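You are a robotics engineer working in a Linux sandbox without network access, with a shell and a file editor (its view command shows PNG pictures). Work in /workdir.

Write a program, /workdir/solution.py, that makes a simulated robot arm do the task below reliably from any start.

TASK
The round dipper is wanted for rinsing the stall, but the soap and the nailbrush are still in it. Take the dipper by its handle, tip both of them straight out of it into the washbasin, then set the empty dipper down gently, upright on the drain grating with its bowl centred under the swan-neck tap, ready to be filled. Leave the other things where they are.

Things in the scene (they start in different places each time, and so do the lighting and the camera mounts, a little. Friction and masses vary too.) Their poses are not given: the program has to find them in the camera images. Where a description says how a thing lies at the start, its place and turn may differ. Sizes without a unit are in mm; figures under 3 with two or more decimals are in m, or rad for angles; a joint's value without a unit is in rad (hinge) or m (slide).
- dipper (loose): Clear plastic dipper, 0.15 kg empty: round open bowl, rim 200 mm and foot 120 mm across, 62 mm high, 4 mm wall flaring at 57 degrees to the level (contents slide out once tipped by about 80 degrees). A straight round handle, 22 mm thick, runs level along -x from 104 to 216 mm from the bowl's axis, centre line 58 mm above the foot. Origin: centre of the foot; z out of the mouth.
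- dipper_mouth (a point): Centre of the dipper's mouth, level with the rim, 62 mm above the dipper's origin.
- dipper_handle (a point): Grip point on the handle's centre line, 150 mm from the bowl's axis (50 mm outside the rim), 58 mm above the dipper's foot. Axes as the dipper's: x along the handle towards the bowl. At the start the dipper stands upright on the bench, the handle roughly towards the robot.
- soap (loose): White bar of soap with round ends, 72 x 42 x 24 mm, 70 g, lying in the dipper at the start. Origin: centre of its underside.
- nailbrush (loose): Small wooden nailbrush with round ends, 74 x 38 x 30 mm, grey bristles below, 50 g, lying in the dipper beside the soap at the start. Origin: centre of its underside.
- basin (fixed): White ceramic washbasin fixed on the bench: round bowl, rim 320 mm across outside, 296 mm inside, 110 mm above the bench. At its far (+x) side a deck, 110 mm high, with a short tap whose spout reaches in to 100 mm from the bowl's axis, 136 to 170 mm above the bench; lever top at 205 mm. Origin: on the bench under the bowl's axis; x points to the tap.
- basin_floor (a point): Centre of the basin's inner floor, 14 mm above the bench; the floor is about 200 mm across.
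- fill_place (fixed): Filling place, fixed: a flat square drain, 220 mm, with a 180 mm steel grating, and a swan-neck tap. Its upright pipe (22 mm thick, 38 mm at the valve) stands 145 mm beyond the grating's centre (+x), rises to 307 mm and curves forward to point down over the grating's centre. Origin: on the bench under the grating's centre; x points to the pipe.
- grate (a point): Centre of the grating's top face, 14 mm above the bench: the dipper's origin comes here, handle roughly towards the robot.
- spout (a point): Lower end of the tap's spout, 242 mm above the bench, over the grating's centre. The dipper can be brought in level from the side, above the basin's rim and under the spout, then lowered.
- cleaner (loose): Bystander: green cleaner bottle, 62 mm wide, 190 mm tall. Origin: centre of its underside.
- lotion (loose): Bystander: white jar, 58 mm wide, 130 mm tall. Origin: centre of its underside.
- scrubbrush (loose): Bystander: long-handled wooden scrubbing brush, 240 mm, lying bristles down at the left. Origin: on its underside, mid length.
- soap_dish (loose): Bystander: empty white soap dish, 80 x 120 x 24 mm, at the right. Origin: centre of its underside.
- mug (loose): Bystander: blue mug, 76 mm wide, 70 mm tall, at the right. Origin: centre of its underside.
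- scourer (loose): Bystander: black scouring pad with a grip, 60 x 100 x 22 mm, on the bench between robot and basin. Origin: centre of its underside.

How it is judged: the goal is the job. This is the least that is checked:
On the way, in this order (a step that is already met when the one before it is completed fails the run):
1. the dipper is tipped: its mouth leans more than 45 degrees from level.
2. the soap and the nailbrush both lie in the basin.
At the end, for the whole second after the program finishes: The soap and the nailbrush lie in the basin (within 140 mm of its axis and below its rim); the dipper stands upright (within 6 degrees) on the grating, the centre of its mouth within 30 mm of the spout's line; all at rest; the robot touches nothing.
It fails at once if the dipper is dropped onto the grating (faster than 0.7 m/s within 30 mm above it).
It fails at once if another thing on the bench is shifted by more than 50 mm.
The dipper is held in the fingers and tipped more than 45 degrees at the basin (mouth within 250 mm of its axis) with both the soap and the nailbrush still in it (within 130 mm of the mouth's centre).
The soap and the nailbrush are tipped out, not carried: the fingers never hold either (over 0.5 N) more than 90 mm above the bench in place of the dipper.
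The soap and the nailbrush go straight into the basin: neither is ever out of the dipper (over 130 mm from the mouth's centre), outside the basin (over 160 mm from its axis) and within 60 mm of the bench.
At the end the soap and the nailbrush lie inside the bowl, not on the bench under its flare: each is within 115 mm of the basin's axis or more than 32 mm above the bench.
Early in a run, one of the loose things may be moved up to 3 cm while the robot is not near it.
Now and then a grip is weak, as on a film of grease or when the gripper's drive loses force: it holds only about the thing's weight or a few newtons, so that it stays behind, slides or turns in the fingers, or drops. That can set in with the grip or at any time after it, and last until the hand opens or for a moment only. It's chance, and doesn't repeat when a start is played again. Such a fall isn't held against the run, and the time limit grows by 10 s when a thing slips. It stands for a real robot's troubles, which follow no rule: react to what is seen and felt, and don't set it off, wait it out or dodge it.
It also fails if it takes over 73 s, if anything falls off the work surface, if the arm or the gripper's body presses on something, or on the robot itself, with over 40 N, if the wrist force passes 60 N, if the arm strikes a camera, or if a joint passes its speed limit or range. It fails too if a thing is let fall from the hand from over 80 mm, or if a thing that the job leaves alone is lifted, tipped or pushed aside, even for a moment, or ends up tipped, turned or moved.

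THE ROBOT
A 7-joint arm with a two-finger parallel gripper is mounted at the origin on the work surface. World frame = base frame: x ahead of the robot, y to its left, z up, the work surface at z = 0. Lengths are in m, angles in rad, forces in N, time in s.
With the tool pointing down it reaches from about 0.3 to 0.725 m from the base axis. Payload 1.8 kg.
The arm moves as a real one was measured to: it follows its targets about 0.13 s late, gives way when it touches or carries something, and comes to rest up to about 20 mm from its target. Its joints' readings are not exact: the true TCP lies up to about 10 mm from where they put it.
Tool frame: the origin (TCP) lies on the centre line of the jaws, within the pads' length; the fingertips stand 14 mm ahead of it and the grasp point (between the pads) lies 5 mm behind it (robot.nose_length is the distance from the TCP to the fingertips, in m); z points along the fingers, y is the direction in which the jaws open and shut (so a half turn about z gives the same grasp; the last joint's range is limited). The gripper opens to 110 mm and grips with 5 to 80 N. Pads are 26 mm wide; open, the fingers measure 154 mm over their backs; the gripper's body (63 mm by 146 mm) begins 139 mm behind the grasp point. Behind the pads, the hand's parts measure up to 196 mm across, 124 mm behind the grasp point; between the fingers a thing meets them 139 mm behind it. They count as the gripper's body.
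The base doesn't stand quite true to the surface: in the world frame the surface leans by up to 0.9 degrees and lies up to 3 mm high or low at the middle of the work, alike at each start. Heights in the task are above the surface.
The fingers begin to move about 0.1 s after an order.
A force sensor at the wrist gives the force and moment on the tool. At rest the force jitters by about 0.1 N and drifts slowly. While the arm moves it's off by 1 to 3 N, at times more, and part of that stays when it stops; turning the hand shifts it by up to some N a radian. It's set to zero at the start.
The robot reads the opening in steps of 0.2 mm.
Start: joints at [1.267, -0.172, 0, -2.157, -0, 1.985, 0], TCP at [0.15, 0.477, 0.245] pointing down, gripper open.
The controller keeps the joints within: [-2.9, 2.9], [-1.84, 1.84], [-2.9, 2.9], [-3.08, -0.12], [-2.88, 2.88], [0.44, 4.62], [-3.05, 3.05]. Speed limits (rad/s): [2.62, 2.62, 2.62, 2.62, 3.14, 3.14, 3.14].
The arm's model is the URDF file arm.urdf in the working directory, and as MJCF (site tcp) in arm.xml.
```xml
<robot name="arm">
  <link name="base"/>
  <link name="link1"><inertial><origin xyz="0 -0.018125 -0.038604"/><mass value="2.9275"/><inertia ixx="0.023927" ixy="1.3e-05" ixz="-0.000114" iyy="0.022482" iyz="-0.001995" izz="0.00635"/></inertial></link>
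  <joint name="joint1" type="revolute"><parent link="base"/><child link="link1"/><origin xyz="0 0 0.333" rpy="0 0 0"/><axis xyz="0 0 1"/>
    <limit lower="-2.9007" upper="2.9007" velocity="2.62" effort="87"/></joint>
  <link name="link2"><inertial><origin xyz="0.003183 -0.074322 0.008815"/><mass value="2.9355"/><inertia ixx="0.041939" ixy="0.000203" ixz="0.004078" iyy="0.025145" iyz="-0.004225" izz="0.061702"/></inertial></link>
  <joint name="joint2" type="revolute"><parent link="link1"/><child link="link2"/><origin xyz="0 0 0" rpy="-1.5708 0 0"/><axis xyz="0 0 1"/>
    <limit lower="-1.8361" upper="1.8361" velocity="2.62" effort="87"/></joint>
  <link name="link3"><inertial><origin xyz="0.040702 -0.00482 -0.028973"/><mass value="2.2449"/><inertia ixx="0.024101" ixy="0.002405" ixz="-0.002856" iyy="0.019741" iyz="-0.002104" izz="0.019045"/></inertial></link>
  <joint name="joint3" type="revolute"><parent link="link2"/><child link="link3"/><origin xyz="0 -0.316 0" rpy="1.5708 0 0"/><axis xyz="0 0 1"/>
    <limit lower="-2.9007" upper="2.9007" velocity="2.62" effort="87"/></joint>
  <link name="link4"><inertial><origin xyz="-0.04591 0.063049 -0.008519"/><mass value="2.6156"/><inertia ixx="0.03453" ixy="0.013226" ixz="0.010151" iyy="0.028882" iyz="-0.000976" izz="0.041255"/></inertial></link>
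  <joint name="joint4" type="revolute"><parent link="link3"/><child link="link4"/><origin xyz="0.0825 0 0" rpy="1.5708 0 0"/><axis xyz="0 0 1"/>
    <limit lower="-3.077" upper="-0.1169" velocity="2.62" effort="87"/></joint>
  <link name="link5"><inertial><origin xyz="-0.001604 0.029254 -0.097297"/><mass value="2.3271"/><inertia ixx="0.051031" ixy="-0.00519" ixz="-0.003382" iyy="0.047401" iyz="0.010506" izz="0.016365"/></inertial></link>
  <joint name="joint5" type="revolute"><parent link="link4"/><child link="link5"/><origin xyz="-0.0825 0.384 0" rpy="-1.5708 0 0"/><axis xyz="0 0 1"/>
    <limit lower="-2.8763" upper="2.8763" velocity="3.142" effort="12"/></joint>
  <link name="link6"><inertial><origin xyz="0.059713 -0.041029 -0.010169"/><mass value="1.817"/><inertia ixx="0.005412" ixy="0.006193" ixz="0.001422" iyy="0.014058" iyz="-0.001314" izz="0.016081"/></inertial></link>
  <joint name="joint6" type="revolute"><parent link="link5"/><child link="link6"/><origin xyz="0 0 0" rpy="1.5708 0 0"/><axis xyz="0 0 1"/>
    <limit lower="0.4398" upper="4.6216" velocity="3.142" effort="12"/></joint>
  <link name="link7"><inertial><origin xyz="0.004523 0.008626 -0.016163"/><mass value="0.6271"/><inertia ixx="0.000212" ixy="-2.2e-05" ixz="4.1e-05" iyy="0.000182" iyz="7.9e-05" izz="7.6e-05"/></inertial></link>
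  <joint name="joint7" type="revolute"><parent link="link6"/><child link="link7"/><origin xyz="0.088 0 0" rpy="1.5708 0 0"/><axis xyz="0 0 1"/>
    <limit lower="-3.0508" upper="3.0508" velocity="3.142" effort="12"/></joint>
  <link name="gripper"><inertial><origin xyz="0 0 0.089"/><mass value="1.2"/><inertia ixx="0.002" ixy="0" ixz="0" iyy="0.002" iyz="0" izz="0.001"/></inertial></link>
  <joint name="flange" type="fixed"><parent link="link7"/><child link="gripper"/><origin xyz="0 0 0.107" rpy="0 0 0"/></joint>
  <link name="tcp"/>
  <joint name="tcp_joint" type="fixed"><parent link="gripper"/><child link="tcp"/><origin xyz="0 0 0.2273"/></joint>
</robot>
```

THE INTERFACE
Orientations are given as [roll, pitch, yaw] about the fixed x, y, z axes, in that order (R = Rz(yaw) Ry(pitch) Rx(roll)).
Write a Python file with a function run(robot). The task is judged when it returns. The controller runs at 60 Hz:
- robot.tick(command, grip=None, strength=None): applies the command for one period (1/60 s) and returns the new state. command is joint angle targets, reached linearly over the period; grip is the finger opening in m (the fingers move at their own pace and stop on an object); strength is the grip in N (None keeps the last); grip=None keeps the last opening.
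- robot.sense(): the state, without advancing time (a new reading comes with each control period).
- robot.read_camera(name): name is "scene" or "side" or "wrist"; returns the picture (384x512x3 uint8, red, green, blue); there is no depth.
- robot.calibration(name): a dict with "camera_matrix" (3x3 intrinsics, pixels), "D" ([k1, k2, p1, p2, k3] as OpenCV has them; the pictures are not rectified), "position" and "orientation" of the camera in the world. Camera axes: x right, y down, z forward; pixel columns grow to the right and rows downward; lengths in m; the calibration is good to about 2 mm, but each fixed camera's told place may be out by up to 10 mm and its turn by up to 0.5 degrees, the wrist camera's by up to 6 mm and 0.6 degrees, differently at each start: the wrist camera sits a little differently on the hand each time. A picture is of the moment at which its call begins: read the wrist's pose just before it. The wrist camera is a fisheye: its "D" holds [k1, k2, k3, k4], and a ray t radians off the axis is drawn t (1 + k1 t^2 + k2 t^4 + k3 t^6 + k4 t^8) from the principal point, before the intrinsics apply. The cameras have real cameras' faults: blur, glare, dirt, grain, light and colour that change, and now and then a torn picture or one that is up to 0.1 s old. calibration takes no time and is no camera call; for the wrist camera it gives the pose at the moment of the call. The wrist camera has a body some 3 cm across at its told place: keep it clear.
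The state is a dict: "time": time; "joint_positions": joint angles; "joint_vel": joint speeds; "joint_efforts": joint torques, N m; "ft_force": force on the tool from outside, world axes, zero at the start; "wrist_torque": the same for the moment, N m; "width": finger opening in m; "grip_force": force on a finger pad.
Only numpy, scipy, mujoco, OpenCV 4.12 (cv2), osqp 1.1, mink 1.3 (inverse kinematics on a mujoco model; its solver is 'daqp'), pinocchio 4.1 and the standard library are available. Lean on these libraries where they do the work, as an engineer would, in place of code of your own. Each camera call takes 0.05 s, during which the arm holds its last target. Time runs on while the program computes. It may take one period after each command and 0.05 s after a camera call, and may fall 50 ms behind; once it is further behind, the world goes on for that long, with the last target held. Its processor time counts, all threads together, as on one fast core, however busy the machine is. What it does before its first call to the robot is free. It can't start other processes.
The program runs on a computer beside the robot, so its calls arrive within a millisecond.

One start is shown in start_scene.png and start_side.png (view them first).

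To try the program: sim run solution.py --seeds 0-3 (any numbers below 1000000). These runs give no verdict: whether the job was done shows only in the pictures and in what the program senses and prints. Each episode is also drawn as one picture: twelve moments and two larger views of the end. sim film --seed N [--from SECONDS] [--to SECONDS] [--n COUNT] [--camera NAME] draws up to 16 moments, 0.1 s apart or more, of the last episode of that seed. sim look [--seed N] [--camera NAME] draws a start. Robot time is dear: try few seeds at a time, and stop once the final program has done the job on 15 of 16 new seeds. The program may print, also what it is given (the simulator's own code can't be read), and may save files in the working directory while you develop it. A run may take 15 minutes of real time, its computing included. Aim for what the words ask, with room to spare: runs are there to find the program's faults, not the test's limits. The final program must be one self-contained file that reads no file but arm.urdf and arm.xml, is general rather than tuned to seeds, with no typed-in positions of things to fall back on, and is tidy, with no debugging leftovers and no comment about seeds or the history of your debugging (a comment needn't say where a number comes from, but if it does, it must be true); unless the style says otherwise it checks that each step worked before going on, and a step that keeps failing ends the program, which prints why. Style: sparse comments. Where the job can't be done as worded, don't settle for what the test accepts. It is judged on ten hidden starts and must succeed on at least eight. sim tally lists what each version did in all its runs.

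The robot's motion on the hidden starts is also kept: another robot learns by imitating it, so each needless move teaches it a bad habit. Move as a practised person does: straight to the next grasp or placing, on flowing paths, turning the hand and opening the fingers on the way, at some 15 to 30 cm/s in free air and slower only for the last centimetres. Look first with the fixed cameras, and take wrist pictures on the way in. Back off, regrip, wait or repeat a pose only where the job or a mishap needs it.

View /workdir/start_scene.png

View /workdir/start_side.png

```bash
cd /workdir; ls -la; cat arm.xml; sim --help; nproc; python -V
```

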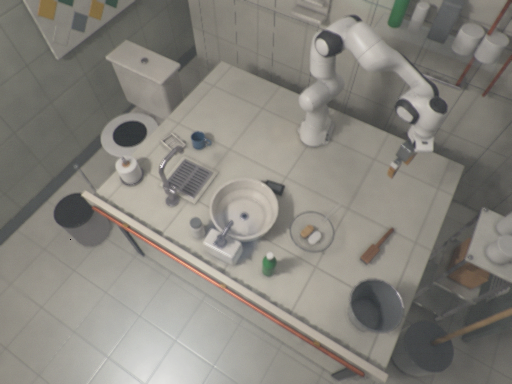

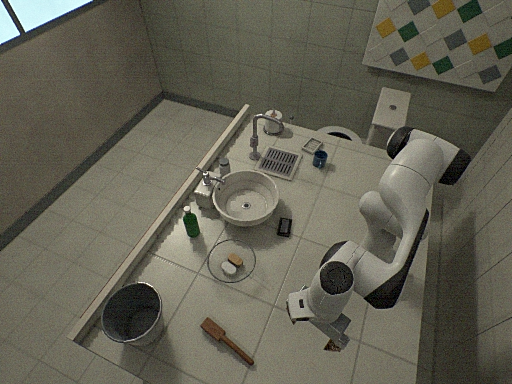

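```text
total 688
drwxr-xr-x  3 agent agent   4096 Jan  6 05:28 .
drwxr-xr-x 23 root  root    4096 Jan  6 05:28 ..
-rw-r--r--  1 agent agent   3548 Jan  1  1970 arm.urdf
-rw-r--r--  1 agent agent   2514 Jan  1  1970 arm.xml
drwxr-xr-x  2 agent agent   4096 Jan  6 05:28 pics
-rw-r--r--  1 agent agent 287330 Jan  1  1970 start_scene.png
-rw-r--r--  1 agent agent 390124 Jan  1  1970 start_side.png
<mujoco model="arm">
  <compiler angle="radian" eulerseq="XYZ"/>
  <worldbody>
    <body name="link1" pos="0 0 0.333" euler="0 0 0">
      <joint name="joint1" axis="0 0 1" range="-2.9007 2.9007" armature="0.258"/>
      <inertial pos="0 -0.018125 -0.038604" mass="2.9275" fullinertia="0.023927 0.022482 0.00635 1.3e-05 -0.000114 -0.001995"/>
      <body name="link2" pos="0 0 0" euler="-1.5708 0 0">
        <joint name="joint2" axis="0 0 1" range="-1.8361 1.8361" armature="0.307"/>
        <inertial pos="0.003183 -0.074322 0.008815" mass="2.9355" fullinertia="0.041939 0.025145 0.061702 0.000203 0.004078 -0.004225"/>
        <body name="link3" pos="0 -0.316 0" euler="1.5708 0 0">
          <joint name="joint3" axis="0 0 1" range="-2.9007 2.9007" armature="0.185"/>
          <inertial pos="0.040702 -0.00482 -0.028973" mass="2.2449" fullinertia="0.024101 0.019741 0.019045 0.002405 -0.002856 -0.002104"/>
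          <body name="link4" pos="0.0825 0 0" euler="1.5708 0 0">
            <joint name="joint4" axis="0 0 1" range="-3.077 -0.1169" armature="0.19"/>
            <inertial pos="-0.04591 0.063049 -0.008519" mass="2.6156" fullinertia="0.03453 0.028882 0.041255 0.013226 0.010151 -0.000976"/>
            <body name="link5" pos="-0.0825 0.384 0" euler="-1.5708 0 0">
              <joint name="joint5" axis="0 0 1" range="-2.8763 2.8763" armature="0.03"/>
              <inertial pos="-0.001604 0.029254 -0.097297" mass="2.3271" fullinertia="0.051031 0.047401 0.016365 -0.00519 -0.003382 0.010506"/>
              <body name="link6" pos="0 0 0" euler="1.5708 0 0">
                <joint name="joint6" axis="0 0 1" range="0.4398 4.6216" armature="0.056"/>
                <inertial pos="0.059713 -0.041029 -0.010169" mass="1.817" fullinertia="0.005412 0.014058 0.016081 0.006193 0.001422 -0.001314"/>
                <body name="link7" pos="0.088 0 0" euler="1.5708 0 0">
                  <joint name="joint7" axis="0 0 1" range="-3.0508 3.0508" armature="0.037"/>
                  <inertial pos="0.004523 0.008626 -0.016163" mass="0.6271" fullinertia="0.000212 0.000182 7.6e-05 -2.2e-05 4.1e-05 7.9e-05"/>
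                  <body name="gripper" pos="0 0 0.107" euler="0 0 0">
                    <inertial pos="0 0 0.089" mass="1.2" diaginertia="0.002 0.002 0.001"/>
                    <site name="tcp" pos="0 0 0.2273"/>
                  </body>
                </body>
              </body>
            </body>
          </body>
        </body>
      </body>
    </body>
  </worldbody>
</mujoco>usage: sim [-h] {run,look,film,tally} ...

positional arguments:
  {run,look,film,tally}

options:
  -h, --help            show this help message and exit
4
Python 3.13.15
```

```bash
cd /workdir; sim run --help; sim look --help; sim film --help; ls pics
cat > probe.py <<'E'
import numpy as np, pickle, time, os
def run(robot):
    out={}
    for n in ("scene","side","wrist"):
        c=robot.calibration(n); print(n,c)
        out[n]=(c,[robot.read_camera(n) for _ in range(3)])
    print(robot.sense(), robot.nose_length, [a for a in dir(robot) if not a.startswith('_')])
    os.makedirs('d',exist_ok=True)
    i=0
    while os.path.exists(f'd/p{i}.pkl'): i+=1
    pickle.dump(out,open(f'd/p{i}.pkl','wb')); print('saved',i)
E
sim run probe.py --seeds 0-0; ls -R d pics
```

```text
usage: sim run [-h] [--seeds SEEDS] [--film] program

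positional arguments:
  program

options:
  -h, --help     show this help message and exit
  --seeds SEEDS
  --film
usage: sim look [-h] [--seed SEED] [--camera CAMERA]

options:
  -h, --help       show this help message and exit
  --seed SEED
  --camera CAMERA
usage: sim film [-h] [--seed SEED] [--from START] [--to STOP] [--n N]
                [--camera CAMERA]

options:
  -h, --help       show this help message and exit
  --seed SEED
  --from START
  --to STOP
  --n N
  --camera CAMERA
seed 0: ran (1.75 s)
  peaks (forces smoothed over 0.04 s; joint_speed as a share of its limit): {'wrist_N': 0.03, 'joint_speed': 0.0}
  printed:
    scene {'camera_matrix': array([[368.59733333,   0.        , 257.532     ],
           [  0.        , 368.70933333, 191.94266667],
           [  0.        ,   0.        ,   1.        ]]), 'D': array([0., 0., 0., 0., 0.]), 'position': array([1.24832888, 0.41265452, 1.637075  ]), 'orientation': array([-2.63088125, -0.00521823,  2.13386654])}
    side {'camera_matrix': array([[313.928,   0.   , 257.972],
           [  0.   , 313.528, 191.516],
           [  0.   ,   0.   ,   1.   ]]), 'D': array([-5.412e-02,  6.110e-02, -9.800e-04, -9.000e-05, -2.060e-02]), 'position': array([0.18371523, 0.80762273, 1.24752466]), 'orientation': array([-2.4401775 , -0.01377007, -2.70965284])}
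    wrist {'camera_matrix': array([[338.72      ,   0.        , 255.5       ],
           [  0.        , 339.57333333, 191.5       ],
           [  0.        ,   0.        ,   1.        ]]), 'D': array([ 0.36997,  1.08953, -2.08584,  0.91086]), 'position': array([0.17123419, 0.54830712, 0.4504698 ]), 'orientation': array([ 2.91426377e+00, -5.63207918e-04, -3.03923709e-01])}
    {'time': 0.45, 'joint_positions': array([ 1.26700057e+00, -1.72057012e-01, -6.85678045e-05, -2.15801147e+00,
            9.42298140e-07,  1.98516817e+00, -1.70253241e-06]), 'joint_vel': array([3.15445030e-03, 1.58912735e-03, 1.80532072e-04, 1.26829249e-03,
           7.79913013e-04, 5.95844132e-04, 8.27735801e-07]), 'joint_efforts': array([  0.12345554, -27.13142401,  -0.0386611 ,  25.25273362,
             0.73788812,   2.61692194,  -0.13064521]), 'ft_force': array([ 0.07677465, -0.0479321 ,  0.107178  ]), 'wrist_torque': array([-0.01318395, -0.00083977, -0.00744004]), 'grip_force': 0.0, 'width': 0.110532} 0.014 ['PlanningError', 'calibration', 'nose_length', 'read_camera', 'sense', 'tick']
    saved 0
1 run
d:
p0.pkl

pics:
```

```bash
cd /workdir; for s in 1 2 3 4 5 6 7; do sim look --seed $s; done; sim look --seed 1 --camera side; ls -la pics
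python -c "
import pickle,cv2,numpy as np
o=pickle.load(open('d/p0.pkl','rb'))
ims=[cv2.resize(o[n][1][0][:,:,::-1],None,fx=2,fy=2,interpolation=cv2.INTER_CUBIC) for n in o]
cv2.imwrite('v.png',np.vstack([np.hstack(ims[:2]),np.hstack([ims[2],ims[2]*0])]))
"
```

View /workdir/v.png

```text
picture: /workdir/pics/look_1.png
picture: /workdir/pics/look_2.png
picture: /workdir/pics/look_3.png
picture: /workdir/pics/look_4.png
picture: /workdir/pics/look_5.png
picture: /workdir/pics/look_6.png
picture: /workdir/pics/look_7.png
picture: /workdir/pics/look_8.png
total 2208
drwxr-xr-x 2 agent agent   4096 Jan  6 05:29 .
drwxr-xr-x 4 agent agent   4096 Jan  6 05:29 ..
-rw-r--r-- 1 agent agent 262102 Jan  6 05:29 look_1.png
-rw-r--r-- 1 agent agent 253516 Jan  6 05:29 look_2.png
-rw-r--r-- 1 agent agent 251370 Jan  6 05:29 look_3.png
-rw-r--r-- 1 agent agent 254313 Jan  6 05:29 look_4.png
-rw-r--r-- 1 agent agent 395238 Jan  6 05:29 look_5.png
-rw-r--r-- 1 agent agent 318851 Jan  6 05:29 look_6.png
-rw-r--r-- 1 agent agent 244352 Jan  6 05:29 look_7.png
-rw-r--r-- 1 agent agent 259679 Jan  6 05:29 look_8.png
```

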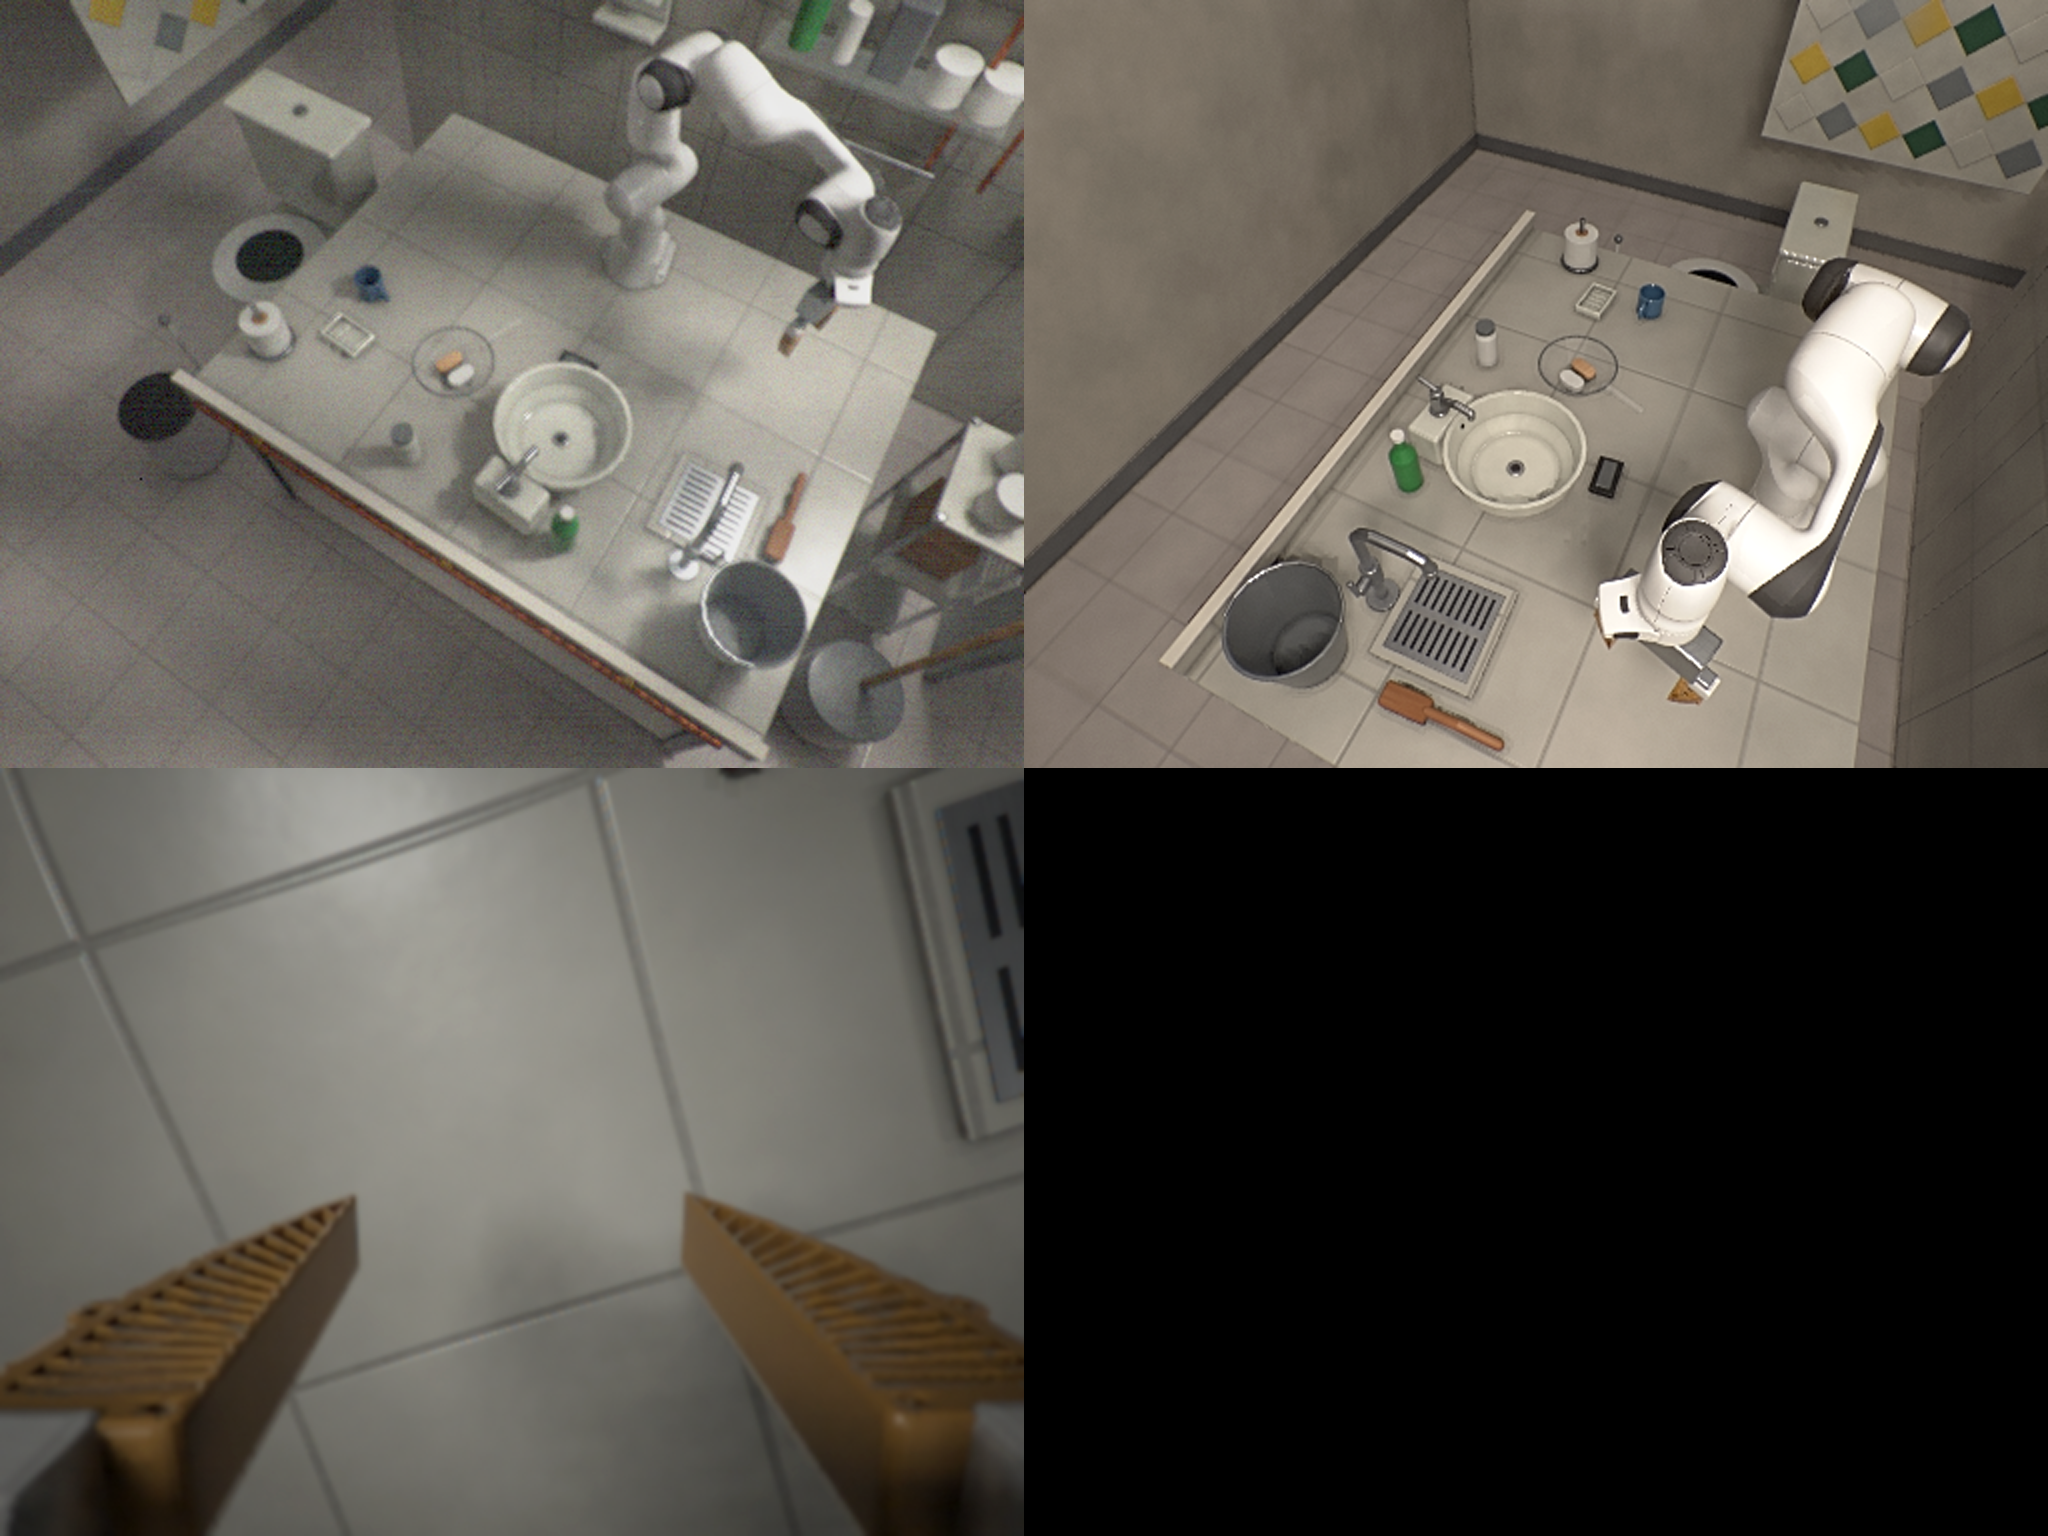

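```bash
cd /workdir; python -c "
import cv2,numpy as np
ims=[cv2.imread(f'pics/look_{i}.png') for i in range(1,9)]
print([i.shape for i in ims])
ims.append(ims[0]*0)
cv2.imwrite('v.png',np.vstack([np.hstack(ims[i:i+3]) for i in (0,3,6)]))
"
```

View /workdir/v.png

```text
[(384, 512, 3), (384, 512, 3), (384, 512, 3), (384, 512, 3), (384, 512, 3), (384, 512, 3), (384, 512, 3), (384, 512, 3)]
```

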